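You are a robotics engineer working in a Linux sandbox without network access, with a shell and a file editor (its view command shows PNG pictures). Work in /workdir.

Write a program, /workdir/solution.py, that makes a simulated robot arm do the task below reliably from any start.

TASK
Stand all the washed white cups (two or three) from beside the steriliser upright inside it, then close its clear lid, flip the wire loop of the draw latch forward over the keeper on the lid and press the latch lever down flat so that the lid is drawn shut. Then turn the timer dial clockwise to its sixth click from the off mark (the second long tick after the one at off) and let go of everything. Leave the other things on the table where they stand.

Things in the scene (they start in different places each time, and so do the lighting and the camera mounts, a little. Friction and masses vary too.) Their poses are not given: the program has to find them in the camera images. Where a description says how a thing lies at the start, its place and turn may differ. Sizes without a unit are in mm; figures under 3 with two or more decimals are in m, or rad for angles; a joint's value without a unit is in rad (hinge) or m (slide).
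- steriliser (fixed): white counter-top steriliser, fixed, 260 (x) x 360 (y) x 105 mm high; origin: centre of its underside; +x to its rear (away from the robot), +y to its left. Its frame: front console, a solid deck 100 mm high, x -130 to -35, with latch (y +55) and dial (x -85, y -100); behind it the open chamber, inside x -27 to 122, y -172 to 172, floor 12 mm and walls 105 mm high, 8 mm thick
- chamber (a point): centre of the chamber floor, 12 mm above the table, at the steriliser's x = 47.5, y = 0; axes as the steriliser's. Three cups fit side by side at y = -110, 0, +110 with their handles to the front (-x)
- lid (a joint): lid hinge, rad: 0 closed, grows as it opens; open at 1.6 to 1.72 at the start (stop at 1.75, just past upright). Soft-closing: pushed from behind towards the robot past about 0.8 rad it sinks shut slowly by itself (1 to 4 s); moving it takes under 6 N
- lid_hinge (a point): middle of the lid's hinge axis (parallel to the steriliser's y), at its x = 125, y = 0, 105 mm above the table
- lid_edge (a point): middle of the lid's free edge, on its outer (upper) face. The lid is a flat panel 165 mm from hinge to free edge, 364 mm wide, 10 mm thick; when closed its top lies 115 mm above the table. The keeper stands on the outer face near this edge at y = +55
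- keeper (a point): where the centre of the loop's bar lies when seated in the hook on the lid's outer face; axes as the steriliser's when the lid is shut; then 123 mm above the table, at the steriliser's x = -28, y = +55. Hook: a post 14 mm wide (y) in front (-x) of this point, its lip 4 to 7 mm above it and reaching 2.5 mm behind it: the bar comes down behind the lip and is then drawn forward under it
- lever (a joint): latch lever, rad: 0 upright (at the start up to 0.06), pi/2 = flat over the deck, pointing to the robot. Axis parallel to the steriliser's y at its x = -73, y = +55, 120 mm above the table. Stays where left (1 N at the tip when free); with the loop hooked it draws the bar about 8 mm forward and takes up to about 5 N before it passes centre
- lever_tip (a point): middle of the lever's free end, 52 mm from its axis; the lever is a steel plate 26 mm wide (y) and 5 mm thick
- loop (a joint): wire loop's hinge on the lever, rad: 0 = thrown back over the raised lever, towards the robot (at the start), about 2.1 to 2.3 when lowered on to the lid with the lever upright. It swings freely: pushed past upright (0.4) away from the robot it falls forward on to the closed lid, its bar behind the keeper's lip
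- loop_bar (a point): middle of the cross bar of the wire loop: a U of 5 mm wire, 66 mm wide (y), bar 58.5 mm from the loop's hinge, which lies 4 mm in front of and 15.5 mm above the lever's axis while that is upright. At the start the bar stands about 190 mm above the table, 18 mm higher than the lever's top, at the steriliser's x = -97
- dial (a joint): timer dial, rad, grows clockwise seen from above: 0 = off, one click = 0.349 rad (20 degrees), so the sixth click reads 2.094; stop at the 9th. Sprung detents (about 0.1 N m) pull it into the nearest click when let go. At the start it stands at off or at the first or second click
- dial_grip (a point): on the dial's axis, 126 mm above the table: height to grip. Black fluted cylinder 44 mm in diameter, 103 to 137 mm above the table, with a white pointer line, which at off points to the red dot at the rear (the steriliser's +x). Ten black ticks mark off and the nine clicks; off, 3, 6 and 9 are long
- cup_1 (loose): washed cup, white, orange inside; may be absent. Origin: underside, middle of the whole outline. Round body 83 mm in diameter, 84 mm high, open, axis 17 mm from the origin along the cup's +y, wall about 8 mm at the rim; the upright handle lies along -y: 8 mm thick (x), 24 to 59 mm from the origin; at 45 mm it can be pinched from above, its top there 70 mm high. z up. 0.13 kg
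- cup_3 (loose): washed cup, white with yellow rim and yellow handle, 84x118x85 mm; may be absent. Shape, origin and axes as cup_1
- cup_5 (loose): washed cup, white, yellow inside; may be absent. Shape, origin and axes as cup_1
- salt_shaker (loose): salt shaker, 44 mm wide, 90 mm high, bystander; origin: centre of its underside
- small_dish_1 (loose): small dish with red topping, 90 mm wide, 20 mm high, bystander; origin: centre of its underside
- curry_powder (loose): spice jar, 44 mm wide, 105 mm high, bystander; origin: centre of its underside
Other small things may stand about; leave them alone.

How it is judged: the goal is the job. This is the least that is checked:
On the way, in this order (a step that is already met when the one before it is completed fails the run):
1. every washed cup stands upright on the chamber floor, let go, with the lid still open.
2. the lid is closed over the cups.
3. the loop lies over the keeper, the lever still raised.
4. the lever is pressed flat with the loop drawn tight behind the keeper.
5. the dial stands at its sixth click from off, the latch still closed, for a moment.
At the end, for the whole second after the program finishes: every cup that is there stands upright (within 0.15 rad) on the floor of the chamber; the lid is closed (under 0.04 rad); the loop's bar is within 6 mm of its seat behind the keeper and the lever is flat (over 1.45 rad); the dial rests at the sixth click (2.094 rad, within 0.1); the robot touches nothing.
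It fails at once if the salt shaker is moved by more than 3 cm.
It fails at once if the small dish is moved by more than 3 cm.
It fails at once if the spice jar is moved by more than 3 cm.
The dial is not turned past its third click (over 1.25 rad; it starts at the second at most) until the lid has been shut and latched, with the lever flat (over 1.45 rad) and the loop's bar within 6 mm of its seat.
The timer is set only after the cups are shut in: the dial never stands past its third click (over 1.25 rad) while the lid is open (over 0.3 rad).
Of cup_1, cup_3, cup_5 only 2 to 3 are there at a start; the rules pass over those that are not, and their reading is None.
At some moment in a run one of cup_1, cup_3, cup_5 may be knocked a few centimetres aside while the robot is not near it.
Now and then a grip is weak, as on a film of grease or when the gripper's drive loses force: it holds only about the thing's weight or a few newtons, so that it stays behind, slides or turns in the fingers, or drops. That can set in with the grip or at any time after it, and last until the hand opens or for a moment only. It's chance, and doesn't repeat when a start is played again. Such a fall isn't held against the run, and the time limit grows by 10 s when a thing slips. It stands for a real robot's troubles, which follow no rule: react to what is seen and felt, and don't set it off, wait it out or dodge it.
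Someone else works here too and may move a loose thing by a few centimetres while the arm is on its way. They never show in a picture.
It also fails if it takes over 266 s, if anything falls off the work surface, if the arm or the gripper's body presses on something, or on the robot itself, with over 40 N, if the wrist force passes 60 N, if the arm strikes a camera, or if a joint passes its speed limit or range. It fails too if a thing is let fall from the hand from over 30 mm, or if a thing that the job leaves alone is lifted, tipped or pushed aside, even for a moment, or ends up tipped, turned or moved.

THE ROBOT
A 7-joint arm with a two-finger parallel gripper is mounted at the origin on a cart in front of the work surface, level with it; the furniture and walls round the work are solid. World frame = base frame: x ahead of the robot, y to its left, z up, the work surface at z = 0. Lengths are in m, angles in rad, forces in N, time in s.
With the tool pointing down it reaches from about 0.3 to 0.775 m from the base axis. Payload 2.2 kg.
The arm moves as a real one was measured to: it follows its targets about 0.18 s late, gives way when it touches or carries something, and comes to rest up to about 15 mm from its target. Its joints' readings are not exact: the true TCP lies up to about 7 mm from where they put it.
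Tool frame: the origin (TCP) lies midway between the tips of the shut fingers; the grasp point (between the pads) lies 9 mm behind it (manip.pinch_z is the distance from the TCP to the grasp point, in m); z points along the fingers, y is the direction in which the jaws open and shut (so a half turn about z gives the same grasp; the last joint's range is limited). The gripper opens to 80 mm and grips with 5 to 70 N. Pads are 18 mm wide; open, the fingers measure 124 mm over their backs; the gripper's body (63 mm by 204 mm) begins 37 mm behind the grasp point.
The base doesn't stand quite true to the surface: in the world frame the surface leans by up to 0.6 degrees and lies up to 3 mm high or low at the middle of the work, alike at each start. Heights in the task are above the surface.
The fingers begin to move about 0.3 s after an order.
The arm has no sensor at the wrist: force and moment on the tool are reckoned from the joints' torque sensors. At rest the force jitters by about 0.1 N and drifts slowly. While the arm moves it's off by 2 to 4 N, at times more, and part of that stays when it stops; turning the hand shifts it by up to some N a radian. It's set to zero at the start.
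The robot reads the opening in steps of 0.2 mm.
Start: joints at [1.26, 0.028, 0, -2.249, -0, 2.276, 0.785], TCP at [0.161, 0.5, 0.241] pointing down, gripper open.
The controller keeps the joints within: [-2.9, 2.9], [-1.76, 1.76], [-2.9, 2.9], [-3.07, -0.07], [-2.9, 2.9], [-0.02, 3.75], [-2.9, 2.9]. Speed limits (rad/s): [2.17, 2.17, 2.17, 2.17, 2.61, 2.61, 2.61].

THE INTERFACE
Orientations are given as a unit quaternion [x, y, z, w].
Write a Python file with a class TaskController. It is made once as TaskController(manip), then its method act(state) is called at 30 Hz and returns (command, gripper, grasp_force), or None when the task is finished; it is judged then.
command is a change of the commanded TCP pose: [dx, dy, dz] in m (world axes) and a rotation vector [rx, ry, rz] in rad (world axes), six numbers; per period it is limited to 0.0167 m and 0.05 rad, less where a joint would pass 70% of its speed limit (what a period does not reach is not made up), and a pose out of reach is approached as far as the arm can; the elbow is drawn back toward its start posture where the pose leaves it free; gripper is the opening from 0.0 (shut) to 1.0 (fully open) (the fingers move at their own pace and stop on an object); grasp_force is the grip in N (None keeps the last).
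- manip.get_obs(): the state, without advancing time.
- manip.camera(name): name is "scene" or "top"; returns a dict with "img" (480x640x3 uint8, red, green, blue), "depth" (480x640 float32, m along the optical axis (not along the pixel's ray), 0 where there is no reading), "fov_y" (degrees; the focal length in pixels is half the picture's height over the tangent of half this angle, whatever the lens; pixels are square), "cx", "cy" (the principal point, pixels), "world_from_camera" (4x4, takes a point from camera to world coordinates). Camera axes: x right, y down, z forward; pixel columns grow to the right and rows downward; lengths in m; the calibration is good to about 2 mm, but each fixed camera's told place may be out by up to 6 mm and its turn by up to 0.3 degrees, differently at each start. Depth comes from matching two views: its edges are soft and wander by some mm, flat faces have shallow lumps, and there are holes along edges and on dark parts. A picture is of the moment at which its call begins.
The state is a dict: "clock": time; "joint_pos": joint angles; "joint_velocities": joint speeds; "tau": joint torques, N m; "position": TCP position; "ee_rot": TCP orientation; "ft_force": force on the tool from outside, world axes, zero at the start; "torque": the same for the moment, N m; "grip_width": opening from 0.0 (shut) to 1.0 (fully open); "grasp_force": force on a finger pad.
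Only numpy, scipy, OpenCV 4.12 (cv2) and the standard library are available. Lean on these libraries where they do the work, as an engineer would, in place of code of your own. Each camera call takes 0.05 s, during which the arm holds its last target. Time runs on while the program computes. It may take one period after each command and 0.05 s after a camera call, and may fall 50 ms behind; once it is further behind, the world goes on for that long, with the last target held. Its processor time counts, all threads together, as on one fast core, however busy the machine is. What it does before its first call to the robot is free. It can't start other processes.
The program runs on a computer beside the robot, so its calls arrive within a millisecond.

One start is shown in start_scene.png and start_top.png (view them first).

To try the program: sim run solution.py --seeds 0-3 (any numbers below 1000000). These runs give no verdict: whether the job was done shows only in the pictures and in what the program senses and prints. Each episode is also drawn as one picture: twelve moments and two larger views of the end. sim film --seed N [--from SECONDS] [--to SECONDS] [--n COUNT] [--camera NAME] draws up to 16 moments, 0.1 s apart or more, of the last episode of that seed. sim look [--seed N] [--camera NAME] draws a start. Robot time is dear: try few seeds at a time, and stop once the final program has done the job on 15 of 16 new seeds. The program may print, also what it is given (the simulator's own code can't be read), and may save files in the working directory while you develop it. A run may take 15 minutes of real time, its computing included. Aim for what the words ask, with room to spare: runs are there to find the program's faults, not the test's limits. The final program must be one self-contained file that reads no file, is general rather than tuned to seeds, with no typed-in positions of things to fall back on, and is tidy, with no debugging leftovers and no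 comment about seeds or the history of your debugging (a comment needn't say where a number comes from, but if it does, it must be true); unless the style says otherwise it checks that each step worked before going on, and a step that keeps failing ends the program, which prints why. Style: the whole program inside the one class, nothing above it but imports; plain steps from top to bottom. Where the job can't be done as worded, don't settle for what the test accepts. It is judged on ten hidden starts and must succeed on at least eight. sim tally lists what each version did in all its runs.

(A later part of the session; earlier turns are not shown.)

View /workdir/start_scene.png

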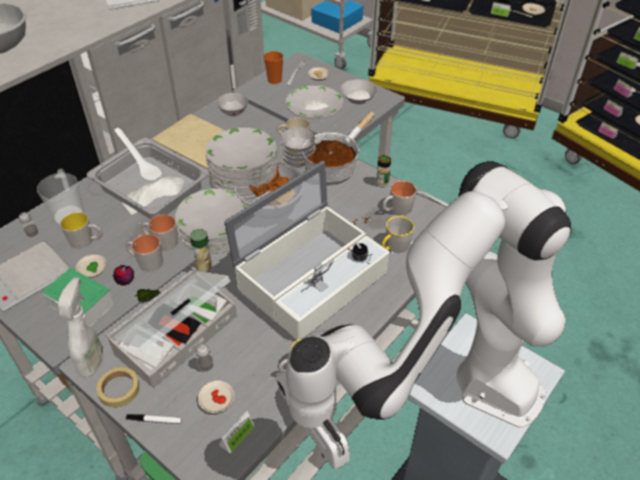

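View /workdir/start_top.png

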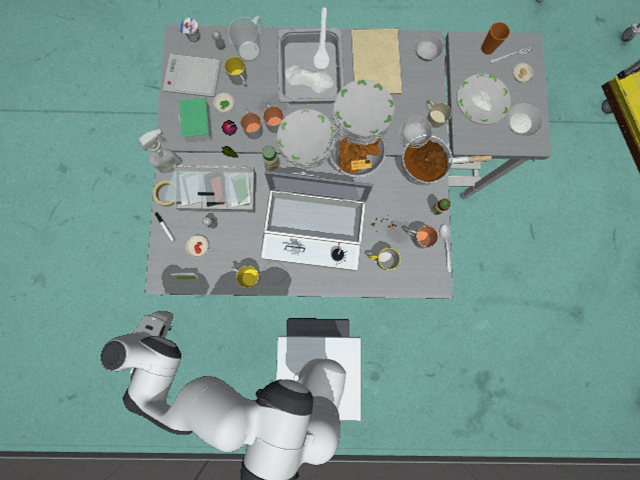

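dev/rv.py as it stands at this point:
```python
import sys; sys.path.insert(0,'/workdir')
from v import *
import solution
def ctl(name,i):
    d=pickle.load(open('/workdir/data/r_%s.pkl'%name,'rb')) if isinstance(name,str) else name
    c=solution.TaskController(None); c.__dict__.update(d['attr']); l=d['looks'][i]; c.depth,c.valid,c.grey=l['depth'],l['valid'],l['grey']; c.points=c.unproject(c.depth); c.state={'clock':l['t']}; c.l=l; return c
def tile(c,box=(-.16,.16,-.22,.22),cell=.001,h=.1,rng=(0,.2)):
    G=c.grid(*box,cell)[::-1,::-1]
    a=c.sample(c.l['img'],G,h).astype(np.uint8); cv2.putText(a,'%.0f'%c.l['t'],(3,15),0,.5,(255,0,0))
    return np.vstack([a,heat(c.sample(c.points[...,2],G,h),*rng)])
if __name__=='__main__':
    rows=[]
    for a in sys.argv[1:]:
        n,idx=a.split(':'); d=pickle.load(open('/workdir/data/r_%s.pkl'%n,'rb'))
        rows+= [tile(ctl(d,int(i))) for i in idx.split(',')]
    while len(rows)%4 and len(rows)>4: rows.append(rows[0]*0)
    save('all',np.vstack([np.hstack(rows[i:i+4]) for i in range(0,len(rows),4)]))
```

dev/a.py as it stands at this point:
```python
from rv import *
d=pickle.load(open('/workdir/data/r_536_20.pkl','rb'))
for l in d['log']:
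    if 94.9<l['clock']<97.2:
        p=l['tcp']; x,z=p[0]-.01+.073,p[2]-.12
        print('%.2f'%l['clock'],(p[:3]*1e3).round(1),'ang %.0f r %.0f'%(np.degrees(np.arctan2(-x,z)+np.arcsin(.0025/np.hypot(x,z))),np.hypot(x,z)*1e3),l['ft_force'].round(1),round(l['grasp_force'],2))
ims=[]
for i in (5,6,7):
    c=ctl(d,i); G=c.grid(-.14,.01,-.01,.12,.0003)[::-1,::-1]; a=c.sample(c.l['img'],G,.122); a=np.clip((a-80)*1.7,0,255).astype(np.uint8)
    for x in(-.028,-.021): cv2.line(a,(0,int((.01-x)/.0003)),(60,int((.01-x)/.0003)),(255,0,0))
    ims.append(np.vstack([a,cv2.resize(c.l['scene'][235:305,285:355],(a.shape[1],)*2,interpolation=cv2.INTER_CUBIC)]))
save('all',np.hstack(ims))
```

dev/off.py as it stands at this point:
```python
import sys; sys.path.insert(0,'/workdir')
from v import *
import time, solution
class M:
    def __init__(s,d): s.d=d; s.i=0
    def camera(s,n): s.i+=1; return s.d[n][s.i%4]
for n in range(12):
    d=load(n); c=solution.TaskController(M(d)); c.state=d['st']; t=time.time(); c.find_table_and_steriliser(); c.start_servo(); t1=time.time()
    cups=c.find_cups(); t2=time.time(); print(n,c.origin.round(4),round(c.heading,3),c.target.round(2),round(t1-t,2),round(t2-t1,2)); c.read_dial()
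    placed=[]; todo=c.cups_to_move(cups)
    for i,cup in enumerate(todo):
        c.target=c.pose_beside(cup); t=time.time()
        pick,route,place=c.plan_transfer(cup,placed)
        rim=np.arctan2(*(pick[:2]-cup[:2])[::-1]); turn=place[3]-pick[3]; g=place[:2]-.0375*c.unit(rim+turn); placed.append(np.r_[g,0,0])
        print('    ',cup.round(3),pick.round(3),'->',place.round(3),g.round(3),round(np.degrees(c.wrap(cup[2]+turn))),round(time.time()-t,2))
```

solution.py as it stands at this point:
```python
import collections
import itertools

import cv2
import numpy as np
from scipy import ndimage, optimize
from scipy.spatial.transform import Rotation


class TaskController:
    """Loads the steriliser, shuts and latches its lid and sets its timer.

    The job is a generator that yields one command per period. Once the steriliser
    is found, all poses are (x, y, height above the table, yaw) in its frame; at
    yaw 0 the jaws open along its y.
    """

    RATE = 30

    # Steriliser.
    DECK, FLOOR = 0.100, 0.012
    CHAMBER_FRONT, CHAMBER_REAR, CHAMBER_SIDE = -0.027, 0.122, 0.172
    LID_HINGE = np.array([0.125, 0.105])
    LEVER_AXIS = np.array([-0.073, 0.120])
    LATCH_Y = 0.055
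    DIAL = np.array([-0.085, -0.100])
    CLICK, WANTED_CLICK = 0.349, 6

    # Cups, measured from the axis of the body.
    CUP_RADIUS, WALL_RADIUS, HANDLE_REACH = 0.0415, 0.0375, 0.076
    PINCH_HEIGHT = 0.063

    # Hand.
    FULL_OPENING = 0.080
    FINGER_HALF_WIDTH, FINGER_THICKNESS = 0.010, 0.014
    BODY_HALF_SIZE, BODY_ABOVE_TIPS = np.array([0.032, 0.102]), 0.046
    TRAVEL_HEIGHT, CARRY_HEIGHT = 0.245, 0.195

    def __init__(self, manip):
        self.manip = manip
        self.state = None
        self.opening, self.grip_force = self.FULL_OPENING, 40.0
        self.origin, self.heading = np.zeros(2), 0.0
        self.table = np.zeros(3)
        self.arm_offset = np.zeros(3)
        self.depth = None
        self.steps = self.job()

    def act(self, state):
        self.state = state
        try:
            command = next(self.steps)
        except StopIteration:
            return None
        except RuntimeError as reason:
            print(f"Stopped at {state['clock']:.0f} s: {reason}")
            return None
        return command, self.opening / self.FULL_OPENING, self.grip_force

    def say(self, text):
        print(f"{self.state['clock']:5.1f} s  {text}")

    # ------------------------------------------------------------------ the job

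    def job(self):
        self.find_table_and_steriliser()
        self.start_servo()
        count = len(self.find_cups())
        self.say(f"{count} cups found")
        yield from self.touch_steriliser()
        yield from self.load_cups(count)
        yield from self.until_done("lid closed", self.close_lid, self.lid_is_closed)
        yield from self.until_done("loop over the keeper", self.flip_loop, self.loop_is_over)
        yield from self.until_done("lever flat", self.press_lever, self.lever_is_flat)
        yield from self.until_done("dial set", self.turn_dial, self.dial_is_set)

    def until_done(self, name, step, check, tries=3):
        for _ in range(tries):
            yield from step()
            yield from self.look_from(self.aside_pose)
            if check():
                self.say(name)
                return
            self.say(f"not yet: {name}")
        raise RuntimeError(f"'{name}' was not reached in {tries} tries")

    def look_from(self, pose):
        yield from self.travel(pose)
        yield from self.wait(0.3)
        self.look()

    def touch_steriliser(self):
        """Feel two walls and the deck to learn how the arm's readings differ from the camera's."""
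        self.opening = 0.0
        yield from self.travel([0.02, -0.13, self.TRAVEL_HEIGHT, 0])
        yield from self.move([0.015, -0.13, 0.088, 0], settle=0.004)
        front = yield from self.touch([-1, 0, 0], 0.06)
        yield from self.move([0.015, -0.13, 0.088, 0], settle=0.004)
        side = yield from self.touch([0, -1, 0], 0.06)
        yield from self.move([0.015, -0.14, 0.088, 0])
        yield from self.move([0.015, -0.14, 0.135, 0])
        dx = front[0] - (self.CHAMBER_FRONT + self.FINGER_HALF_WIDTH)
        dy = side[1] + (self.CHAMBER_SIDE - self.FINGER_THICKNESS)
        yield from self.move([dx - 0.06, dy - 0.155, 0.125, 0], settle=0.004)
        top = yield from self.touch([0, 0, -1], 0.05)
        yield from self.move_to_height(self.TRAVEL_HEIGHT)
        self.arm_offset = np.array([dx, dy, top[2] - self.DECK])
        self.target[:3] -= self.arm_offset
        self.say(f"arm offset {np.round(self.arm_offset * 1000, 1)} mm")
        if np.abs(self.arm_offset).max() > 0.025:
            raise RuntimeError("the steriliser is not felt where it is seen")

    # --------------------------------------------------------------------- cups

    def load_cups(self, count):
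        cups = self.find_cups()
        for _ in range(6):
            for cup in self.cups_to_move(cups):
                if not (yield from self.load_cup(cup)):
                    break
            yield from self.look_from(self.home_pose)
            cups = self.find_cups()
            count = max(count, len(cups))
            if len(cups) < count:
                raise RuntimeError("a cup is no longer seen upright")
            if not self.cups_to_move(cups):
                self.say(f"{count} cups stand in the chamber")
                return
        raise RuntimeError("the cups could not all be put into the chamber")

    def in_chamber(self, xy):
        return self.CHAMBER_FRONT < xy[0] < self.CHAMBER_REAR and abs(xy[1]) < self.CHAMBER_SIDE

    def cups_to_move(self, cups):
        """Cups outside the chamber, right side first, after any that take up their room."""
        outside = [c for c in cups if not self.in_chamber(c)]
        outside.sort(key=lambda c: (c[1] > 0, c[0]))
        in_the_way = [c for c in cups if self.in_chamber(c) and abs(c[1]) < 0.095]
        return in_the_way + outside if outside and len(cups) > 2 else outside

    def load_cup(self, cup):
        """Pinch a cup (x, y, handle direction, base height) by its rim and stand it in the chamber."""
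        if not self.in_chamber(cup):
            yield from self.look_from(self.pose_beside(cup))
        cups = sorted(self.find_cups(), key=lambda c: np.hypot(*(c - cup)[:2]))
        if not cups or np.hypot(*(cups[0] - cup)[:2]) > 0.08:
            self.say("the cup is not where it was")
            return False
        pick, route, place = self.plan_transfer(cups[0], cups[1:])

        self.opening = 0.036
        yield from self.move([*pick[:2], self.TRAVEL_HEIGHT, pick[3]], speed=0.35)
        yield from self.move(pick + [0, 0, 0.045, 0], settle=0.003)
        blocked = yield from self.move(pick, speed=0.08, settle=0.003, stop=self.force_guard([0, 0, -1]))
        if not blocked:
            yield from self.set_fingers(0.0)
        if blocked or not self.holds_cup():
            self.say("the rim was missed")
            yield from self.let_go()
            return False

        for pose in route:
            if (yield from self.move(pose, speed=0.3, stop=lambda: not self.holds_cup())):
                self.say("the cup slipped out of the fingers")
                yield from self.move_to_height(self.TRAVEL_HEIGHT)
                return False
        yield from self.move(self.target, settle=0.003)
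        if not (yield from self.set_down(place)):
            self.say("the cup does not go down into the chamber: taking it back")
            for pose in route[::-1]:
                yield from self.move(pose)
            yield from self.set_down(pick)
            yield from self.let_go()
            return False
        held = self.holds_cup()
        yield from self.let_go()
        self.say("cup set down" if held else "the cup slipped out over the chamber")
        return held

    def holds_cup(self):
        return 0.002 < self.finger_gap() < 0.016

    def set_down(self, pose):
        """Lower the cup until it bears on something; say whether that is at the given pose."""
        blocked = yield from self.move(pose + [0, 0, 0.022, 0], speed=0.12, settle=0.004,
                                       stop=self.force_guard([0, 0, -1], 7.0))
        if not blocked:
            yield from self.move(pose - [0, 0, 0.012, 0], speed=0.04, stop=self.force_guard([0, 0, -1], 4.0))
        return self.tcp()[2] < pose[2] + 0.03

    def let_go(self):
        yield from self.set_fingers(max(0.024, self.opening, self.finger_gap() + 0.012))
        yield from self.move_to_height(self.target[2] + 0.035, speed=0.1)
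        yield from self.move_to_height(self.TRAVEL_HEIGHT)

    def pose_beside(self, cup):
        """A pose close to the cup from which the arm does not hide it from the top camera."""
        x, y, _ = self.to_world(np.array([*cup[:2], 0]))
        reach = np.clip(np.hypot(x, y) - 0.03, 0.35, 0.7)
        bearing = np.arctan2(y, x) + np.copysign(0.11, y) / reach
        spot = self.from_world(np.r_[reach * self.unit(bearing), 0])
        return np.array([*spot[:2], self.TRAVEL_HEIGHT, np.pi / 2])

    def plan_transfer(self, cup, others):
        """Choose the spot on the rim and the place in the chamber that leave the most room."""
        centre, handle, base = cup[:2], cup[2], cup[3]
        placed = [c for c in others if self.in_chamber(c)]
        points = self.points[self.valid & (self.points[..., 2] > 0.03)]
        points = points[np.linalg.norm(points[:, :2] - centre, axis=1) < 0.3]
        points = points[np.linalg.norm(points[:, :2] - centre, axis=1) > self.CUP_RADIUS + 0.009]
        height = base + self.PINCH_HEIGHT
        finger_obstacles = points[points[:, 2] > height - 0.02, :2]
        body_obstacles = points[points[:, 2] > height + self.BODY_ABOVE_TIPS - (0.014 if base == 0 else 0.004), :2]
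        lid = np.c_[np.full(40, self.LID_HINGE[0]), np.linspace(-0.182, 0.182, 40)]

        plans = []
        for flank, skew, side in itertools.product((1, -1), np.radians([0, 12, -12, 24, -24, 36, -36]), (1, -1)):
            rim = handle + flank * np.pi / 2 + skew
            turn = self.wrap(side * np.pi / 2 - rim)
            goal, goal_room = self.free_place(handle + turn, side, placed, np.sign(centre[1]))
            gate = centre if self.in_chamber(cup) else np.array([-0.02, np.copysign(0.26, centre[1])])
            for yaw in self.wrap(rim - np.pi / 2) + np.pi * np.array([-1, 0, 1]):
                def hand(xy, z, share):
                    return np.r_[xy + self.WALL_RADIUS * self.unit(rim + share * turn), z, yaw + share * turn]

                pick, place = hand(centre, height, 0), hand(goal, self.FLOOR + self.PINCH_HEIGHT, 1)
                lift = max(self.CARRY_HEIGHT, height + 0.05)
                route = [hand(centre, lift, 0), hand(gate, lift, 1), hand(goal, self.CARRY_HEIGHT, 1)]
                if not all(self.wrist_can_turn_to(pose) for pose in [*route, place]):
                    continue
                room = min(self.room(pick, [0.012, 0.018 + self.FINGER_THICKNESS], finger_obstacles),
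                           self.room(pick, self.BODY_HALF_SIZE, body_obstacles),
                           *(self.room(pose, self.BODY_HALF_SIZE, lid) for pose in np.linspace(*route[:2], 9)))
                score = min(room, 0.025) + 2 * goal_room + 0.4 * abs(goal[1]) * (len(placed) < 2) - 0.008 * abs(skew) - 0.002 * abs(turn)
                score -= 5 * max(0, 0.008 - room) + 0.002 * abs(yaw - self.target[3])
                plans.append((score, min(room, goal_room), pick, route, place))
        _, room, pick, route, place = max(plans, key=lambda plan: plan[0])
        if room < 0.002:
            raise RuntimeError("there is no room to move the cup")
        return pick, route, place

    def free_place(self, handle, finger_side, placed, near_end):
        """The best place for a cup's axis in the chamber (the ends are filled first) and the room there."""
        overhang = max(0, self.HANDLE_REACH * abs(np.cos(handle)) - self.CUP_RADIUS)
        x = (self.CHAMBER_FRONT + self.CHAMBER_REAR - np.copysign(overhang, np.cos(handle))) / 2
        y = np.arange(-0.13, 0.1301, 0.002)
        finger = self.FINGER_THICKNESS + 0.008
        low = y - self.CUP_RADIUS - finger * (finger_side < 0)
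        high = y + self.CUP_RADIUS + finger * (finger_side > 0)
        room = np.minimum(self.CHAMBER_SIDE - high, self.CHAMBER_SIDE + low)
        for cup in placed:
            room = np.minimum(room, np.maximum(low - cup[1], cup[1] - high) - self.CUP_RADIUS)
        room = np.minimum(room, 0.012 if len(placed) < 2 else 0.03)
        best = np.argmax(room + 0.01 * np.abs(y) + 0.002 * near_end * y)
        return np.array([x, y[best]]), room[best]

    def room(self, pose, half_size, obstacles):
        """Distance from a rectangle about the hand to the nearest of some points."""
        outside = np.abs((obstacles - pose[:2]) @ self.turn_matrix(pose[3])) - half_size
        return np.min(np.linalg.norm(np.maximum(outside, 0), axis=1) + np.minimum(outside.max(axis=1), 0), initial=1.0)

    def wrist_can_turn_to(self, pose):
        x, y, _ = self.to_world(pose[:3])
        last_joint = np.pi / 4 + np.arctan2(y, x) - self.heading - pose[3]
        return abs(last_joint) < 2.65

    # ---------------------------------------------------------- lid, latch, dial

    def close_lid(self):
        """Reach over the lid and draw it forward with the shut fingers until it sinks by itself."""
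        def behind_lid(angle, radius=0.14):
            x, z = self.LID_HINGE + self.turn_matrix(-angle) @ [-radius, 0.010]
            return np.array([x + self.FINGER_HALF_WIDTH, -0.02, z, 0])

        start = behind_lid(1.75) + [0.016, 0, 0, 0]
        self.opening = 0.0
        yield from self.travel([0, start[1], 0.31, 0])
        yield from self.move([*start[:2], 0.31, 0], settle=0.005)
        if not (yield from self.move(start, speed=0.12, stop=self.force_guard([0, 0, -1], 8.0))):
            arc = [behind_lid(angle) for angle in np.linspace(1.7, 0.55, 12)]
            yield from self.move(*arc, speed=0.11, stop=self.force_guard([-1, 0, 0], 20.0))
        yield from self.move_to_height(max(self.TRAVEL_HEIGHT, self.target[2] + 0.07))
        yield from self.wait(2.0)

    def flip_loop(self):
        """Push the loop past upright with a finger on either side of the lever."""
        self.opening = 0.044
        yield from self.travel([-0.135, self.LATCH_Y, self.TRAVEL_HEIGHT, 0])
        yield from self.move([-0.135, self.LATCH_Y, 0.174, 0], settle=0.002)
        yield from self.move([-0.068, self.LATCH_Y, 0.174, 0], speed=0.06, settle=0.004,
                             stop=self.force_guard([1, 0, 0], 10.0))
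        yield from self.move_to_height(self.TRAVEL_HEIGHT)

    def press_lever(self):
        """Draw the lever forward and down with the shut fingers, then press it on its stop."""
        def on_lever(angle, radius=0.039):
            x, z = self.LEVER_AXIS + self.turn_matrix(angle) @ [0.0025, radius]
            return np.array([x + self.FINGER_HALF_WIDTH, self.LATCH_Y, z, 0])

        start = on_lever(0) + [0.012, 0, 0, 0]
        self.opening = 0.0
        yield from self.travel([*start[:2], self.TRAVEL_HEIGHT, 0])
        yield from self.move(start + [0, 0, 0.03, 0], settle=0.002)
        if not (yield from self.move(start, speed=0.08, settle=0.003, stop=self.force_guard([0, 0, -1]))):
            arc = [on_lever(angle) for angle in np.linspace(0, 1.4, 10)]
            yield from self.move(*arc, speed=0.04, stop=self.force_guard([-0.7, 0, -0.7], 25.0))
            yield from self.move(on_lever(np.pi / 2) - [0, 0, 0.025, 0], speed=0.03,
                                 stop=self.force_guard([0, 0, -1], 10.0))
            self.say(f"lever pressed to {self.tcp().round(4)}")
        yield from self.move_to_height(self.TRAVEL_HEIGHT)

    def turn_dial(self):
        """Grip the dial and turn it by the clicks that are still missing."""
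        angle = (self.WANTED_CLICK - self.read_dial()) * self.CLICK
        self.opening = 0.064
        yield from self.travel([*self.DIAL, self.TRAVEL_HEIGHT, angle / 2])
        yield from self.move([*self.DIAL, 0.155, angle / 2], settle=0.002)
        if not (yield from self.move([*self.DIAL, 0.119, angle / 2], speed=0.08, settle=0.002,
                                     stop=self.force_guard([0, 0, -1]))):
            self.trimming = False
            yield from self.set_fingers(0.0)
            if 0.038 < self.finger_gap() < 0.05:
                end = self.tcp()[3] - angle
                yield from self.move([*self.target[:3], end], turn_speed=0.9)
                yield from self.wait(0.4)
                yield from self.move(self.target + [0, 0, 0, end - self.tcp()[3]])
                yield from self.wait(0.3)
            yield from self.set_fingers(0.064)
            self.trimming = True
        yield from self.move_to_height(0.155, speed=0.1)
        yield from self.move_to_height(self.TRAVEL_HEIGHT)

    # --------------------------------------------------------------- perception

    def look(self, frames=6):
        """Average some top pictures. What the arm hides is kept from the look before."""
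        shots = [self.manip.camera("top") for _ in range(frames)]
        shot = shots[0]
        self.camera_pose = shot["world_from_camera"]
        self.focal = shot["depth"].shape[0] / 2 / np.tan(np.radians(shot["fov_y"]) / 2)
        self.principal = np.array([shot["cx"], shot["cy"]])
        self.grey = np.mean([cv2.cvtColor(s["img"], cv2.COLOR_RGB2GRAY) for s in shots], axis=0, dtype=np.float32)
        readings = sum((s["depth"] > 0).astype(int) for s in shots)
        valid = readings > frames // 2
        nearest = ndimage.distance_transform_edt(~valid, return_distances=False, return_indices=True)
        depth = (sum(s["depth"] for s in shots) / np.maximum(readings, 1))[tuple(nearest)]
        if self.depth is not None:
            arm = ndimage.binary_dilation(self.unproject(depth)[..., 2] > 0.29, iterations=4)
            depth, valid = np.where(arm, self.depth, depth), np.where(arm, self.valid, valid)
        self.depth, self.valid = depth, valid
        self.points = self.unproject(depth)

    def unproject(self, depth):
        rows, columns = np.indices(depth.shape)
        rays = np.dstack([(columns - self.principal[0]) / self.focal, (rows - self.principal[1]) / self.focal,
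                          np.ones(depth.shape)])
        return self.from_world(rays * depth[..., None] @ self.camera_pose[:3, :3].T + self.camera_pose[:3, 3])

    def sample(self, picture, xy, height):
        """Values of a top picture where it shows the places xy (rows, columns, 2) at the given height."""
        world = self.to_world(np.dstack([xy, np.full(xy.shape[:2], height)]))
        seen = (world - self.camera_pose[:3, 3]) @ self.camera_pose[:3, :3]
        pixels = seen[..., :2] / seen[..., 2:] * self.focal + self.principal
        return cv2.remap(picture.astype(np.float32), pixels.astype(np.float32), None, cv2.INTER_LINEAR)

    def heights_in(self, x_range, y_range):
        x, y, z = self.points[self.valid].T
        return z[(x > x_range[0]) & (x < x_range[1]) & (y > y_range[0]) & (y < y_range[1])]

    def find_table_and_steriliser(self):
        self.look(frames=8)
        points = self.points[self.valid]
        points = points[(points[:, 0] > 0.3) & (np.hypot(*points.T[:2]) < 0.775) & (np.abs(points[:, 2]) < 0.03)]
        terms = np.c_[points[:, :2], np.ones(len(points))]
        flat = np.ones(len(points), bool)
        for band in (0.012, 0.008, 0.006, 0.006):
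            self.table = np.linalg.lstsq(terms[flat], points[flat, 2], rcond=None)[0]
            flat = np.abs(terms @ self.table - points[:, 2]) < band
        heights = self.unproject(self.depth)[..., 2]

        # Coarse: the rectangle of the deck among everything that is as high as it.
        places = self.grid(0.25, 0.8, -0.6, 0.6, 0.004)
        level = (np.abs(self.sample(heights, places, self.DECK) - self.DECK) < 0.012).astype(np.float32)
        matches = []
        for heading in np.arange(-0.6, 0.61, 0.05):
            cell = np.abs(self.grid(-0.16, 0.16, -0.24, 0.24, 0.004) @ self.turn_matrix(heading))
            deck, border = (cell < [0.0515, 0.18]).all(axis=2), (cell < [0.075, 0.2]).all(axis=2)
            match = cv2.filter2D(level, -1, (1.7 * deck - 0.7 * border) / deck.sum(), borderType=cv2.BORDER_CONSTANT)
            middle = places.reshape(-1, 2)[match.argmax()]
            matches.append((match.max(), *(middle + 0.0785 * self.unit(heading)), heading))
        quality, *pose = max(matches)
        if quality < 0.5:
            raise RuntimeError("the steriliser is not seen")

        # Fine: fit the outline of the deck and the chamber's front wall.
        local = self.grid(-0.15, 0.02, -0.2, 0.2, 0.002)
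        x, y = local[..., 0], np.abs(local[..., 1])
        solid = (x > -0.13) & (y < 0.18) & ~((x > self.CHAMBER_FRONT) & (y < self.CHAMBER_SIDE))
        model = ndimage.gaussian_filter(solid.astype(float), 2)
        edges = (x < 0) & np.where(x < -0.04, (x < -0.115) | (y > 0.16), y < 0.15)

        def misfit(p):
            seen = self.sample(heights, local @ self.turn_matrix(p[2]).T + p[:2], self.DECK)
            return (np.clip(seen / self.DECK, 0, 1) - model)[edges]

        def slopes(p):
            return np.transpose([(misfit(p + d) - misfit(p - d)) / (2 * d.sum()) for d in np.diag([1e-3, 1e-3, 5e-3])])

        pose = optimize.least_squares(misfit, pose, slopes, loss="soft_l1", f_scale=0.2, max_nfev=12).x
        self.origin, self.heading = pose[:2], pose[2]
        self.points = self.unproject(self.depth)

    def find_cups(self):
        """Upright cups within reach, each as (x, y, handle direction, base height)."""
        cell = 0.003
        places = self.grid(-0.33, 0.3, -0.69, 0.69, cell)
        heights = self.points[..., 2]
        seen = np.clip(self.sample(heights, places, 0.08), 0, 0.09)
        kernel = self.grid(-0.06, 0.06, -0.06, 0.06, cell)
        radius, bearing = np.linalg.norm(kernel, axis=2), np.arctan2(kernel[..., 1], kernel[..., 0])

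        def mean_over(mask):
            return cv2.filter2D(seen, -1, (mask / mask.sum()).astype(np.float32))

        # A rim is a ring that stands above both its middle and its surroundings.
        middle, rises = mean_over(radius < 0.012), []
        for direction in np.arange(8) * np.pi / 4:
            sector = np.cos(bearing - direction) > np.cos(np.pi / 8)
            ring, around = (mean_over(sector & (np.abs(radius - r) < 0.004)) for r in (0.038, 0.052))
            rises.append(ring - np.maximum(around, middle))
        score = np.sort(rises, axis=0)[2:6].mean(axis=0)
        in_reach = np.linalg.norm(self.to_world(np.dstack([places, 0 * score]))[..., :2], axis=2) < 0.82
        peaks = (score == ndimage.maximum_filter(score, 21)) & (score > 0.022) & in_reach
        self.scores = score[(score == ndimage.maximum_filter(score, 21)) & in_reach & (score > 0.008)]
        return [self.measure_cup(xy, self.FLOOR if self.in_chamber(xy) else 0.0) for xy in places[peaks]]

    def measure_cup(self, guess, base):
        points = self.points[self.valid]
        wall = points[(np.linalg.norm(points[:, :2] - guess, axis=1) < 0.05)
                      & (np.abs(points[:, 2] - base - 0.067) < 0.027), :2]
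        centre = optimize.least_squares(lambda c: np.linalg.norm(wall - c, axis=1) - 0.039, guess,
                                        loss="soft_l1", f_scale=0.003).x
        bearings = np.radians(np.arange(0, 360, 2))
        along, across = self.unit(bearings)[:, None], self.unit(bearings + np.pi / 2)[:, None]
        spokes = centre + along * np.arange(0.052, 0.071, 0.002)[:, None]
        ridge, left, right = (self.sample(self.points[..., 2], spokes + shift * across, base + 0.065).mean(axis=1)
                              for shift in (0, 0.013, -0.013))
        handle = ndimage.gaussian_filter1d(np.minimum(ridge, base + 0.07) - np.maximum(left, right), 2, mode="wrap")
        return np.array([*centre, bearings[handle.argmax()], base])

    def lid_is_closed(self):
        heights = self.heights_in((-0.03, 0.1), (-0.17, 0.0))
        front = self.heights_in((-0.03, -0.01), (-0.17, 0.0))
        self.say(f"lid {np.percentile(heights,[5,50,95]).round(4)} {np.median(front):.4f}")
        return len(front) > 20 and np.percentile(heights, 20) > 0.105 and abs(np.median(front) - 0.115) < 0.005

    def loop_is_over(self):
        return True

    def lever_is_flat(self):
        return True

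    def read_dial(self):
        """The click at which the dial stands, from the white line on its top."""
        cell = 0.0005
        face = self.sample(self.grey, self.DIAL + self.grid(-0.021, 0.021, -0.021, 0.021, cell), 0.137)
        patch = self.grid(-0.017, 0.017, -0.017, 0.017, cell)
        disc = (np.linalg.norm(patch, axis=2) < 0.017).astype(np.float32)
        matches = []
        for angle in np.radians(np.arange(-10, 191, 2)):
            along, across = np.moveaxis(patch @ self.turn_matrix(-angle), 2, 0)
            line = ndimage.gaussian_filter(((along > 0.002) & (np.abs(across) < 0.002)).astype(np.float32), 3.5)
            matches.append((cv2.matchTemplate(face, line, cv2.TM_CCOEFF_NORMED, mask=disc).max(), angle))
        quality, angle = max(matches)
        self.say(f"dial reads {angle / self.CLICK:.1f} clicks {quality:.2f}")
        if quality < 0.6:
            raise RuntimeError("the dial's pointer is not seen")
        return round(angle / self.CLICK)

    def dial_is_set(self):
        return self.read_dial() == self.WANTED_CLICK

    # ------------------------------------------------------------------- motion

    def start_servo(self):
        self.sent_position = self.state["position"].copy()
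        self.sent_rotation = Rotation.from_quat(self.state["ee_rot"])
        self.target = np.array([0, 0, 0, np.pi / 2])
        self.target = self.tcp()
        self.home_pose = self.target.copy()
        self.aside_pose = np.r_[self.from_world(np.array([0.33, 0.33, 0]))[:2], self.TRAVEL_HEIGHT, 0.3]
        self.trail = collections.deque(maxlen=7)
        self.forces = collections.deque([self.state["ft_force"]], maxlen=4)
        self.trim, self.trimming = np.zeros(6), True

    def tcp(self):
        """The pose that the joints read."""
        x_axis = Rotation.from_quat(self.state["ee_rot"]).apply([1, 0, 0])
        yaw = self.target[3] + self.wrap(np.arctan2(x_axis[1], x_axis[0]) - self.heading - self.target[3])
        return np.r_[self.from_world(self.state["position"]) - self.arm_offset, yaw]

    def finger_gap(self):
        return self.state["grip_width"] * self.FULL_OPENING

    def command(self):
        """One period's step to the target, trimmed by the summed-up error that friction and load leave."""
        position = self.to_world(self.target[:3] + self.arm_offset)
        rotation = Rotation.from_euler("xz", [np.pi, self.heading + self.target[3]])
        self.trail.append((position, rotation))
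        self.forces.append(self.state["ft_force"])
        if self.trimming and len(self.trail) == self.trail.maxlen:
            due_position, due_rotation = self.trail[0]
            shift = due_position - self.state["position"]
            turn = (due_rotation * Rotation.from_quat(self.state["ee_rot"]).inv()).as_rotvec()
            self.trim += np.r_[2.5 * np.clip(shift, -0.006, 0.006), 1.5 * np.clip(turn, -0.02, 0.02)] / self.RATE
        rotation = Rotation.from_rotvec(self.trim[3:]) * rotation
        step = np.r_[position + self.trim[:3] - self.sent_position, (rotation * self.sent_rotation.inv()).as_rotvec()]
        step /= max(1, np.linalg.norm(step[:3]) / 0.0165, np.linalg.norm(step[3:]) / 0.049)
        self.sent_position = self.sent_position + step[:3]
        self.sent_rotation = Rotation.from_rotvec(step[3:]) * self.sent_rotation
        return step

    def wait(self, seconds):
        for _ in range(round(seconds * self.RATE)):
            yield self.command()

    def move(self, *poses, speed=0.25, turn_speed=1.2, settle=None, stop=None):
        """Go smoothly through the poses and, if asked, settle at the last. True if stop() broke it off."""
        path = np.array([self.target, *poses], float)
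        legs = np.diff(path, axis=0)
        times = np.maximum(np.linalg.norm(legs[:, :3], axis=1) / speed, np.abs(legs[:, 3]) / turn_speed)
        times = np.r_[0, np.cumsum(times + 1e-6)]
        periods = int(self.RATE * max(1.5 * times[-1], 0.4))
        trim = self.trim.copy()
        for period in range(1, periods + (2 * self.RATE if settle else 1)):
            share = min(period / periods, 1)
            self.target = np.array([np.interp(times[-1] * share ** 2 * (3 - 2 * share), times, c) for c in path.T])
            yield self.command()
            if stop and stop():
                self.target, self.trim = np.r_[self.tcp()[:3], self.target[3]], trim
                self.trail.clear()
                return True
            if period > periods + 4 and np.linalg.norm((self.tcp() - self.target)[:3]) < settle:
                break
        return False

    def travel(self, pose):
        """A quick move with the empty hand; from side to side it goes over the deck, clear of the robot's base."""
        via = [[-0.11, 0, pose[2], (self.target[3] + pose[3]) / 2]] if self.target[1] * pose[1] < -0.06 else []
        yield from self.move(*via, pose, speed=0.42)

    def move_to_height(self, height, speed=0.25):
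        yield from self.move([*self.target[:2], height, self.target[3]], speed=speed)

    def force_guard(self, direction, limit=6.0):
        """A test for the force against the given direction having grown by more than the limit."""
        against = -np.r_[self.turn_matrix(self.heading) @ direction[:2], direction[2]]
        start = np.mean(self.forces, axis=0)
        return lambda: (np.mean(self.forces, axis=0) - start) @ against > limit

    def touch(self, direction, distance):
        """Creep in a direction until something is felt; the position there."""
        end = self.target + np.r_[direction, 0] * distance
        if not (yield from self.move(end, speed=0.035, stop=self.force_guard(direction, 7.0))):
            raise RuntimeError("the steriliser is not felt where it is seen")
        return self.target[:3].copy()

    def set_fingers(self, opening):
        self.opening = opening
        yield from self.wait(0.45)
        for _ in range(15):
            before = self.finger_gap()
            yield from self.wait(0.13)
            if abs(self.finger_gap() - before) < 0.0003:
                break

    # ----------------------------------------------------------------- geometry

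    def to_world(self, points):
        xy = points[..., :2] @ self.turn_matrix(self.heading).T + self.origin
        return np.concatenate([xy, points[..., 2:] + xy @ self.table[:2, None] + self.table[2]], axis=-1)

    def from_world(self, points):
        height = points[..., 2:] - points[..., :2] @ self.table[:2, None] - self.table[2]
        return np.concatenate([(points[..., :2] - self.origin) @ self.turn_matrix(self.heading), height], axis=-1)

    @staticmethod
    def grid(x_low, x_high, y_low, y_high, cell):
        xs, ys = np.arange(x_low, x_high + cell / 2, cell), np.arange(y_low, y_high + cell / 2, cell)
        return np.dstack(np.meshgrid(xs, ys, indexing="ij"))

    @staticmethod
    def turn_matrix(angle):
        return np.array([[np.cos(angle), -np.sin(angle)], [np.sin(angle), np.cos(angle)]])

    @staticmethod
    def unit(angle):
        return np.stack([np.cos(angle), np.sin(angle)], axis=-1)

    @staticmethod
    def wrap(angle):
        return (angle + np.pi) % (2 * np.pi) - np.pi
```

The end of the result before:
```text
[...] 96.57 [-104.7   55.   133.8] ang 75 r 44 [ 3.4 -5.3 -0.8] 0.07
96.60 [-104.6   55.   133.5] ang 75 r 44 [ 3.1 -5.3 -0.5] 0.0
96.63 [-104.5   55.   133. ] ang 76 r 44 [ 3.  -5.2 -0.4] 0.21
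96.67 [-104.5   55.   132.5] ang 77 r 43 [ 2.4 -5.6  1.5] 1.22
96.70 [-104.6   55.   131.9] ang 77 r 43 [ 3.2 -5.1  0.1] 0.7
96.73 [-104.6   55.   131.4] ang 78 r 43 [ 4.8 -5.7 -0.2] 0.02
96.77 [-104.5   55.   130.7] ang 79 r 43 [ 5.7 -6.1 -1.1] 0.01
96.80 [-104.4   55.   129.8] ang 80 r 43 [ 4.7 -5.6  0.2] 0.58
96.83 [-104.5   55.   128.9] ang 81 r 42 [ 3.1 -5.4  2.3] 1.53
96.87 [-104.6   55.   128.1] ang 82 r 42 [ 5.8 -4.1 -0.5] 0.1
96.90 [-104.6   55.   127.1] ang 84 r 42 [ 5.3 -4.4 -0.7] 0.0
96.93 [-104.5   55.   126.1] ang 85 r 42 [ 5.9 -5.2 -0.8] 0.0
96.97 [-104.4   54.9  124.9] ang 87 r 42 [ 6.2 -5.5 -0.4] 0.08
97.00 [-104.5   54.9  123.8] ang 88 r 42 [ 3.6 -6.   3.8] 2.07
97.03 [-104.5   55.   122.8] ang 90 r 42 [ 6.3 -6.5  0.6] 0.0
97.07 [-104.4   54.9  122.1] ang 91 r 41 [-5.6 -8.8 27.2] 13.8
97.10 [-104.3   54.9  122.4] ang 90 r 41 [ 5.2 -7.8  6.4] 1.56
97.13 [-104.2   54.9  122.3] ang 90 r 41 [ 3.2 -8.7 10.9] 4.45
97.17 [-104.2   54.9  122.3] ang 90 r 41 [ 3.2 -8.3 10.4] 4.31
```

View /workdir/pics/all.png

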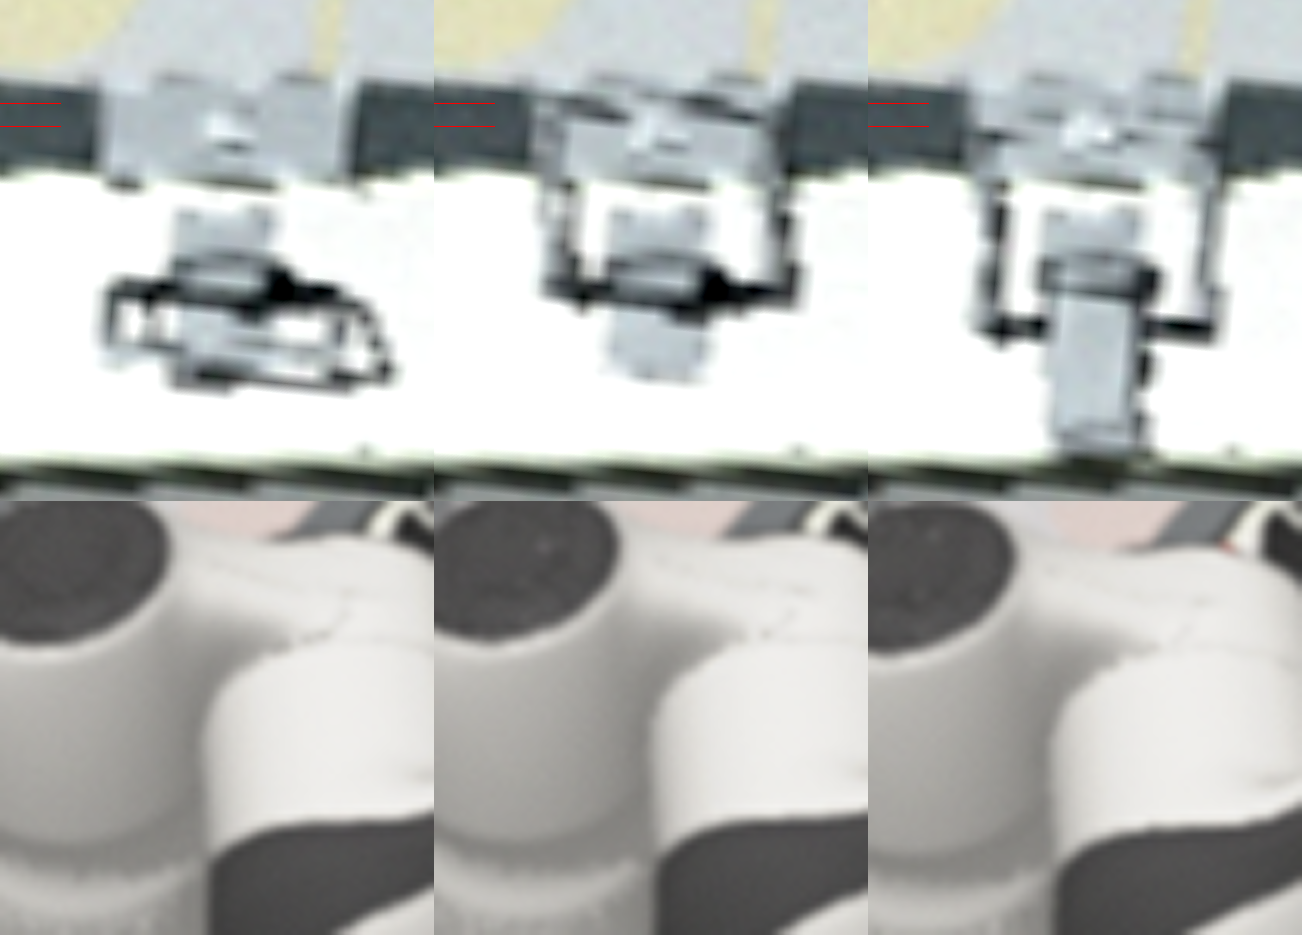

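```bash
cd /workdir; cat > dev/ed.py <<'E'
s=open('/workdir/solution.py').read()
def R(a,b):
    global s
    assert s.count(a)==1,(s.count(a),a)
    s=s.replace(a,b)
def B(a,b,new):
    global s
    i=s.index(a); j=s.index(b,i); s=s[:i]+new+s[j:]
def W(): open('/workdir/solution.py','w').write(s)
E
cd dev; python3 - <<'E'
from ed import *
R("deque(maxlen=7)","deque(maxlen=8)")
R("""            self.trim += np.r_[2.5 * np.clip(shift, -0.006, 0.006), 1.5 * np.clip(turn, -0.02, 0.02)] / self.RATE
""","""            calm = 1 / (1 + (np.linalg.norm(position - due_position) / 0.02) ** 2)
            self.trim += calm / self.RATE * np.r_[3 * np.clip(shift, -0.006, 0.006), 1.5 * np.clip(turn, -0.02, 0.02)]
""")
R("""        times = np.maximum(np.linalg.norm(legs[:, :3], axis=1) / speed, np.abs(legs[:, 3]) / turn_speed)
""","""        x, y, _ = self.to_world(path[:, :3]).T
        wrist_turns = np.abs(legs[:, 3] - np.diff(np.arctan2(y, x)))
        times = np.max([np.linalg.norm(legs[:, :3], axis=1) / speed, np.abs(legs[:, 3]) / turn_speed,
                        wrist_turns / 1.4], axis=0)
""")
B("    def find_cups(self):","    def measure_cup",'''    def on_steriliser(self, xy, margin):
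        """Whether places lie within the margin of the steriliser's deck or walls."""
        x, y = xy[..., 0], np.abs(xy[..., 1])
        inside = (x > self.CHAMBER_FRONT + margin) & (x < self.CHAMBER_REAR - margin) & (y < self.CHAMBER_SIDE - margin)
        return (np.abs(x) < 0.13 + margin) & (y < 0.18 + margin) & ~inside

    def find_cups(self):
        """Upright cups within reach, each as (x, y, handle direction, base height)."""
        cell = 0.003
        places = self.grid(-0.33, 0.3, -0.69, 0.69, cell)
        seen = np.clip(self.sample(self.points[..., 2], places, 0.08), 0, 0.09)
        loose = np.where(self.on_steriliser(places, 0.008), 0, seen)
        kernel = self.grid(-0.06, 0.06, -0.06, 0.06, cell)
        radius, bearing = np.linalg.norm(kernel, axis=2), np.arctan2(kernel[..., 1], kernel[..., 0])
        sectors = [np.cos(bearing - k * np.pi / 4) > np.cos(np.pi / 8) for k in range(8)]

        def mean_over(heights, mask):
            return cv2.filter2D(heights, -1, (mask / mask.sum()).astype(np.float32))

        # A rim is a ring that stands above its middle all round and above most of its surroundings.
        ring = np.array([mean_over(seen, s & (np.abs(radius - 0.038) < 0.004)) for s in sectors])
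        around = np.array([mean_over(loose, s & (np.abs(radius - 0.053) < 0.004)) for s in sectors])
        score = np.minimum(np.sort(ring, axis=0)[:4].mean(axis=0) - mean_over(seen, radius < 0.012),
                           np.median(ring - around, axis=0))
        score[np.linalg.norm(self.to_world(np.dstack([places, 0 * score]))[..., :2], axis=2) > 0.82] = 0
        score[self.on_steriliser(places, 0.028)] = 0
        peaks = (score == ndimage.maximum_filter(score, 21)) & (score > 0.018)
        self.scores = score[(score == ndimage.maximum_filter(score, 21)) & (score > 0.005)]
        return [self.measure_cup(xy, self.FLOOR if self.in_chamber(xy) else 0.0) for xy in places[peaks]]

''')
R("""        points = self.points[self.valid]
        wall =""","""        points = self.points[self.valid & ~self.on_steriliser(self.points, 0.004)]
        wall =""")
R("""        handle = ndimage.gaussian_filter1d(np.minimum(ridge, base + 0.07) - np.maximum(left, right), 2, mode="wrap")
""","""        handle = np.minimum(ridge, base + 0.07) - np.maximum(left, right)
        handle = ndimage.gaussian_filter1d(handle * ~self.on_steriliser(spokes[:, -1], 0), 2, mode="wrap")
""")
B("    def lid_is_closed","    def read_dial",'''    def latch_heights(self, x_range, y_range):
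        heights = self.heights_in(x_range, np.add(y_range, self.LATCH_Y))
        return heights - np.median(self.heights_in((-0.12, -0.045), (-0.05, 0.0))) + self.DECK

    def lid_is_closed(self):
        """The lid's free edge and its middle lie level, a step above the deck."""
        heights = [np.median(self.latch_heights(x, (-0.2, -0.05))) for x in ((-0.03, -0.01), (0.02, 0.08))]
        self.say(f"lid {np.round(heights,4)}")
        return all(abs(height - 0.115) < 0.005 for height in heights)

    def loop_is_over(self):
        """Nothing stands where the raised loop stood, and its two arms run from the lever to the lid."""
        raised = self.latch_heights((-0.115, -0.088), (-0.04, 0.04))
        arms = [np.percentile(self.latch_heights((-0.068, -0.044), y), 90) for y in ((-0.038, -0.024), (0.024, 0.038))]
        self.say(f"loop {np.percentile(raised, 95):.4f} {np.round(arms,4)}")
        return np.percentile(raised, 95) < 0.135 and self.DECK + 0.005 < np.mean(arms) < 0.14

    def lever_is_flat(self):
        """The lever was felt on its stop, is seen lying level, and the loop is still over the keeper."""
        plate = np.median(self.latch_heights((-0.12, -0.095), (-0.008, 0.008)))
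        self.say(f"lever {plate:.4f}")
        return self.lever_on_stop and abs(plate - 0.1225) < 0.005 and self.loop_is_over() and self.lid_is_closed()

''')
R("""        self.opening = 0.0
        yield from self.travel([*start[:2], self.TRAVEL_HEIGHT, 0])""","""        self.opening, self.lever_on_stop = 0.0, False
        yield from self.travel([*start[:2], self.TRAVEL_HEIGHT, 0])""")
R("""            yield from self.move(on_lever(np.pi / 2) - [0, 0, 0.025, 0], speed=0.03,
                                 stop=self.force_guard([0, 0, -1], 10.0))
""","""            flat = on_lever(np.pi / 2)
            felt = yield from self.move(flat - [0, 0, 0.025, 0], speed=0.025, stop=self.force_guard([0, 0, -1], 10.0))
            self.lever_on_stop = felt and abs(self.target[2] - flat[2]) < 0.004
""")
R("radius=0.039","radius=0.04")
# handles count in the chamber's packing
B("        low = y - self.CUP_RADIUS","        room = np.minimum(room, 0.012","""        right, left = self.cup_span(handle)
        low = y + min(right, -self.CUP_RADIUS - finger * (finger_side < 0))
        high = y + max(left, self.CUP_RADIUS + finger * (finger_side > 0))
        room = np.minimum(self.CHAMBER_SIDE - high, self.CHAMBER_SIDE + low)
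        for cup in placed:
            right, left = cup[1] + self.cup_span(cup[2])
            room = np.minimum(room, np.maximum(low - left, right - high))
""")
R("    def room(self",'''    def cup_span(self, handle):
        """How far a cup reaches from its axis to -y and to +y, handle included."""
        tip = self.HANDLE_REACH * np.sin(handle)
        return np.array([min(tip - 0.004, -self.CUP_RADIUS), max(tip + 0.004, self.CUP_RADIUS)])

    def room(self''')
W()
E
cat > a.py <<'E'
from rv import *
for n,idx in(('536_20',range(5)),('528_30',range(4))):
    for i in idx:
        c=ctl(n,i); print(n,i,[list(map(int,(x*[1e3,1e3,57.3,1e3]).round())) for x in c.find_cups()],(c.scores*1e3).round())
for i in range(4,9):
    c=ctl('536_20',i); c.lever_on_stop=True; print(c.lid_is_closed(),c.loop_is_over(),c.lever_is_flat())
E
python3 a.py; python3 off.py | grep -- '->' | cut -c75-
```

```text
536_20 0 [[-149, 319, 120, 0], [-146, -318, 126, 0], [33, -413, 76, 0]] [36. 38. 11.  9. 42. 10. 14. 11. 12. 10.]
536_20 1 [[-149, 319, 120, 0], [-146, -318, 126, 0], [33, -412, 76, 0]] [35. 36. 12.  7. 42. 11. 10. 14. 11. 11.]
536_20 2 [[-149, 319, 120, 0], [30, -119, 6, 12], [33, -413, 76, 0], [95, -151, 124, 12]] [35. 10. 30. 43. 11. 14. 37. 11. 11. 11.]
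536_20 3 [[-149, 319, 120, 0], [15, -110, 0, 12], [35, 117, 316, 12], [78, -149, 180, 12], [100, 143, 234, 12]] [37.  7. 33. 30. 31. 11. 27. 13. 11.]
536_20 4 [[4, 57, 298, 12], [15, -111, 0, 12], [35, 117, 316, 12], [68, 15, 172, 12], [78, -148, 180, 12], [101, 139, 232, 12]] [13. 23. 34. 29. 32. 31. 11. 15. 28. 13. 11.]
528_30 0 [[-173, 335, 84, 0], [-94, -455, 92, 0]] [35. 47. 11.  8.  5. 12. 11.  7.]
528_30 1 [[-173, 335, 84, 0], [-94, -455, 92, 0]] [35. 45. 11.  9. 11. 11.  6.  7.]
528_30 2 [[-173, 335, 84, 0], [31, -112, 14, 12], [95, -137, 126, 12]] [35.  5.  8. 32. 38. 11.  5. 11.  6.]
528_30 3 [[14, 131, 356, 12], [31, -112, 14, 12], [97, -138, 190, 12], [87, 152, 226, 12]] [34. 32.  8. 38. 10. 24.  5.  7.  5.]
 70.2 s  lid [0.0656 0.0169]
 70.2 s  loop 0.1598 [0.103  0.1013]
 70.2 s  lever 0.1027
False False False
 83.2 s  lid [0.1139 0.1106]
 83.2 s  loop 0.1576 [0.1042 0.1006]
 83.2 s  lever 0.1052
True False False
 89.5 s  lid [0.1143 0.1107]
 89.5 s  loop 0.1027 [0.1228 0.1163]
 89.5 s  lever 0.1005
True True False
 99.2 s  lid [0.1141 0.1107]
 99.2 s  loop 0.1233 [0.1132 0.1106]
 99.2 s  lever 0.1217
 99.2 s  loop 0.1233 [0.1132 0.1106]
 99.2 s  lid [0.1141 0.1107]
True True True
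113.5 s  lid [0.1141 0.1108]
113.5 s  loop 0.1230 [0.1123 0.1102]
113.5 s  lever 0.1215
113.5 s  loop 0.1230 [0.1123 0.1102]
113.5 s  lid [0.1141 0.1108]
True True True
  -0.08   0.075  0.   ] [ 0.03  -0.118] 0 0.03
 0.081 0.075 0.   ] [0.038 0.118] -36 0.03
5 -0.025  0.075  3.142] [0.065 0.012] -180 0.07
  -0.08   0.075 -0.   ] [ 0.03  -0.118] 0 0.02
 0.081 0.075 0.   ] [0.03  0.118] 0 0.04
  -0.08   0.075  0.   ] [ 0.03  -0.118] 0 0.05
 0.081 0.075 0.   ] [0.03  0.118] 0 0.05
 0.026 0.075 0.   ] [ 0.03  -0.012] 0 0.07
  -0.08   0.075  0.   ] [ 0.03  -0.118] 0 0.03
 0.081 0.075 0.   ] [0.065 0.118] -180 0.05
5 -0.025  0.075  3.142] [0.065 0.012] -180 0.06
  -0.08   0.075  0.   ] [ 0.03  -0.118] 0 0.03
 0.081 0.075 0.   ] [0.03  0.118] 0 0.05
  -0.08   0.075  0.   ] [ 0.03  -0.118] 0 0.04
 0.081 0.075 3.142] [0.065 0.118] -180 0.05
  -0.08   0.075  0.   ] [ 0.03  -0.118] 0 0.02
 0.081 0.075 0.   ] [0.034 0.118] -24 0.03
5 -0.025  0.075  3.142] [0.065 0.012] -180 0.05
  -0.08   0.075  0.   ] [ 0.03  -0.118] 0 0.03
 0.081 0.075 0.   ] [0.031 0.118] -12 0.03
 0.026 0.075 0.   ] [ 0.03  -0.012] 0 0.05
  -0.08   0.075  0.   ] [ 0.03  -0.118] 0 0.03
 0.081 0.075 0.   ] [0.03  0.118] 0 0.04
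5 -0.025  0.075  3.142] [0.065 0.012] -180 0.05
  -0.08   0.075  0.   ] [ 0.03  -0.118] 0 0.03
 0.081 0.075 3.142] [0.065 0.118] -180 0.05
  -0.08   0.075  0.   ] [ 0.03  -0.118] 0 0.03
 0.081 0.075 0.   ] [0.034 0.118] -24 0.03
   0.026  0.075 -0.   ] [ 0.03  -0.012] 0 0.05
  -0.08   0.075  0.   ] [ 0.03  -0.118] 0 0.03
 0.081 0.075 0.   ] [0.03  0.118] 0 0.04
5 -0.025  0.075  3.142] [0.065 0.012] -180 0.05
```

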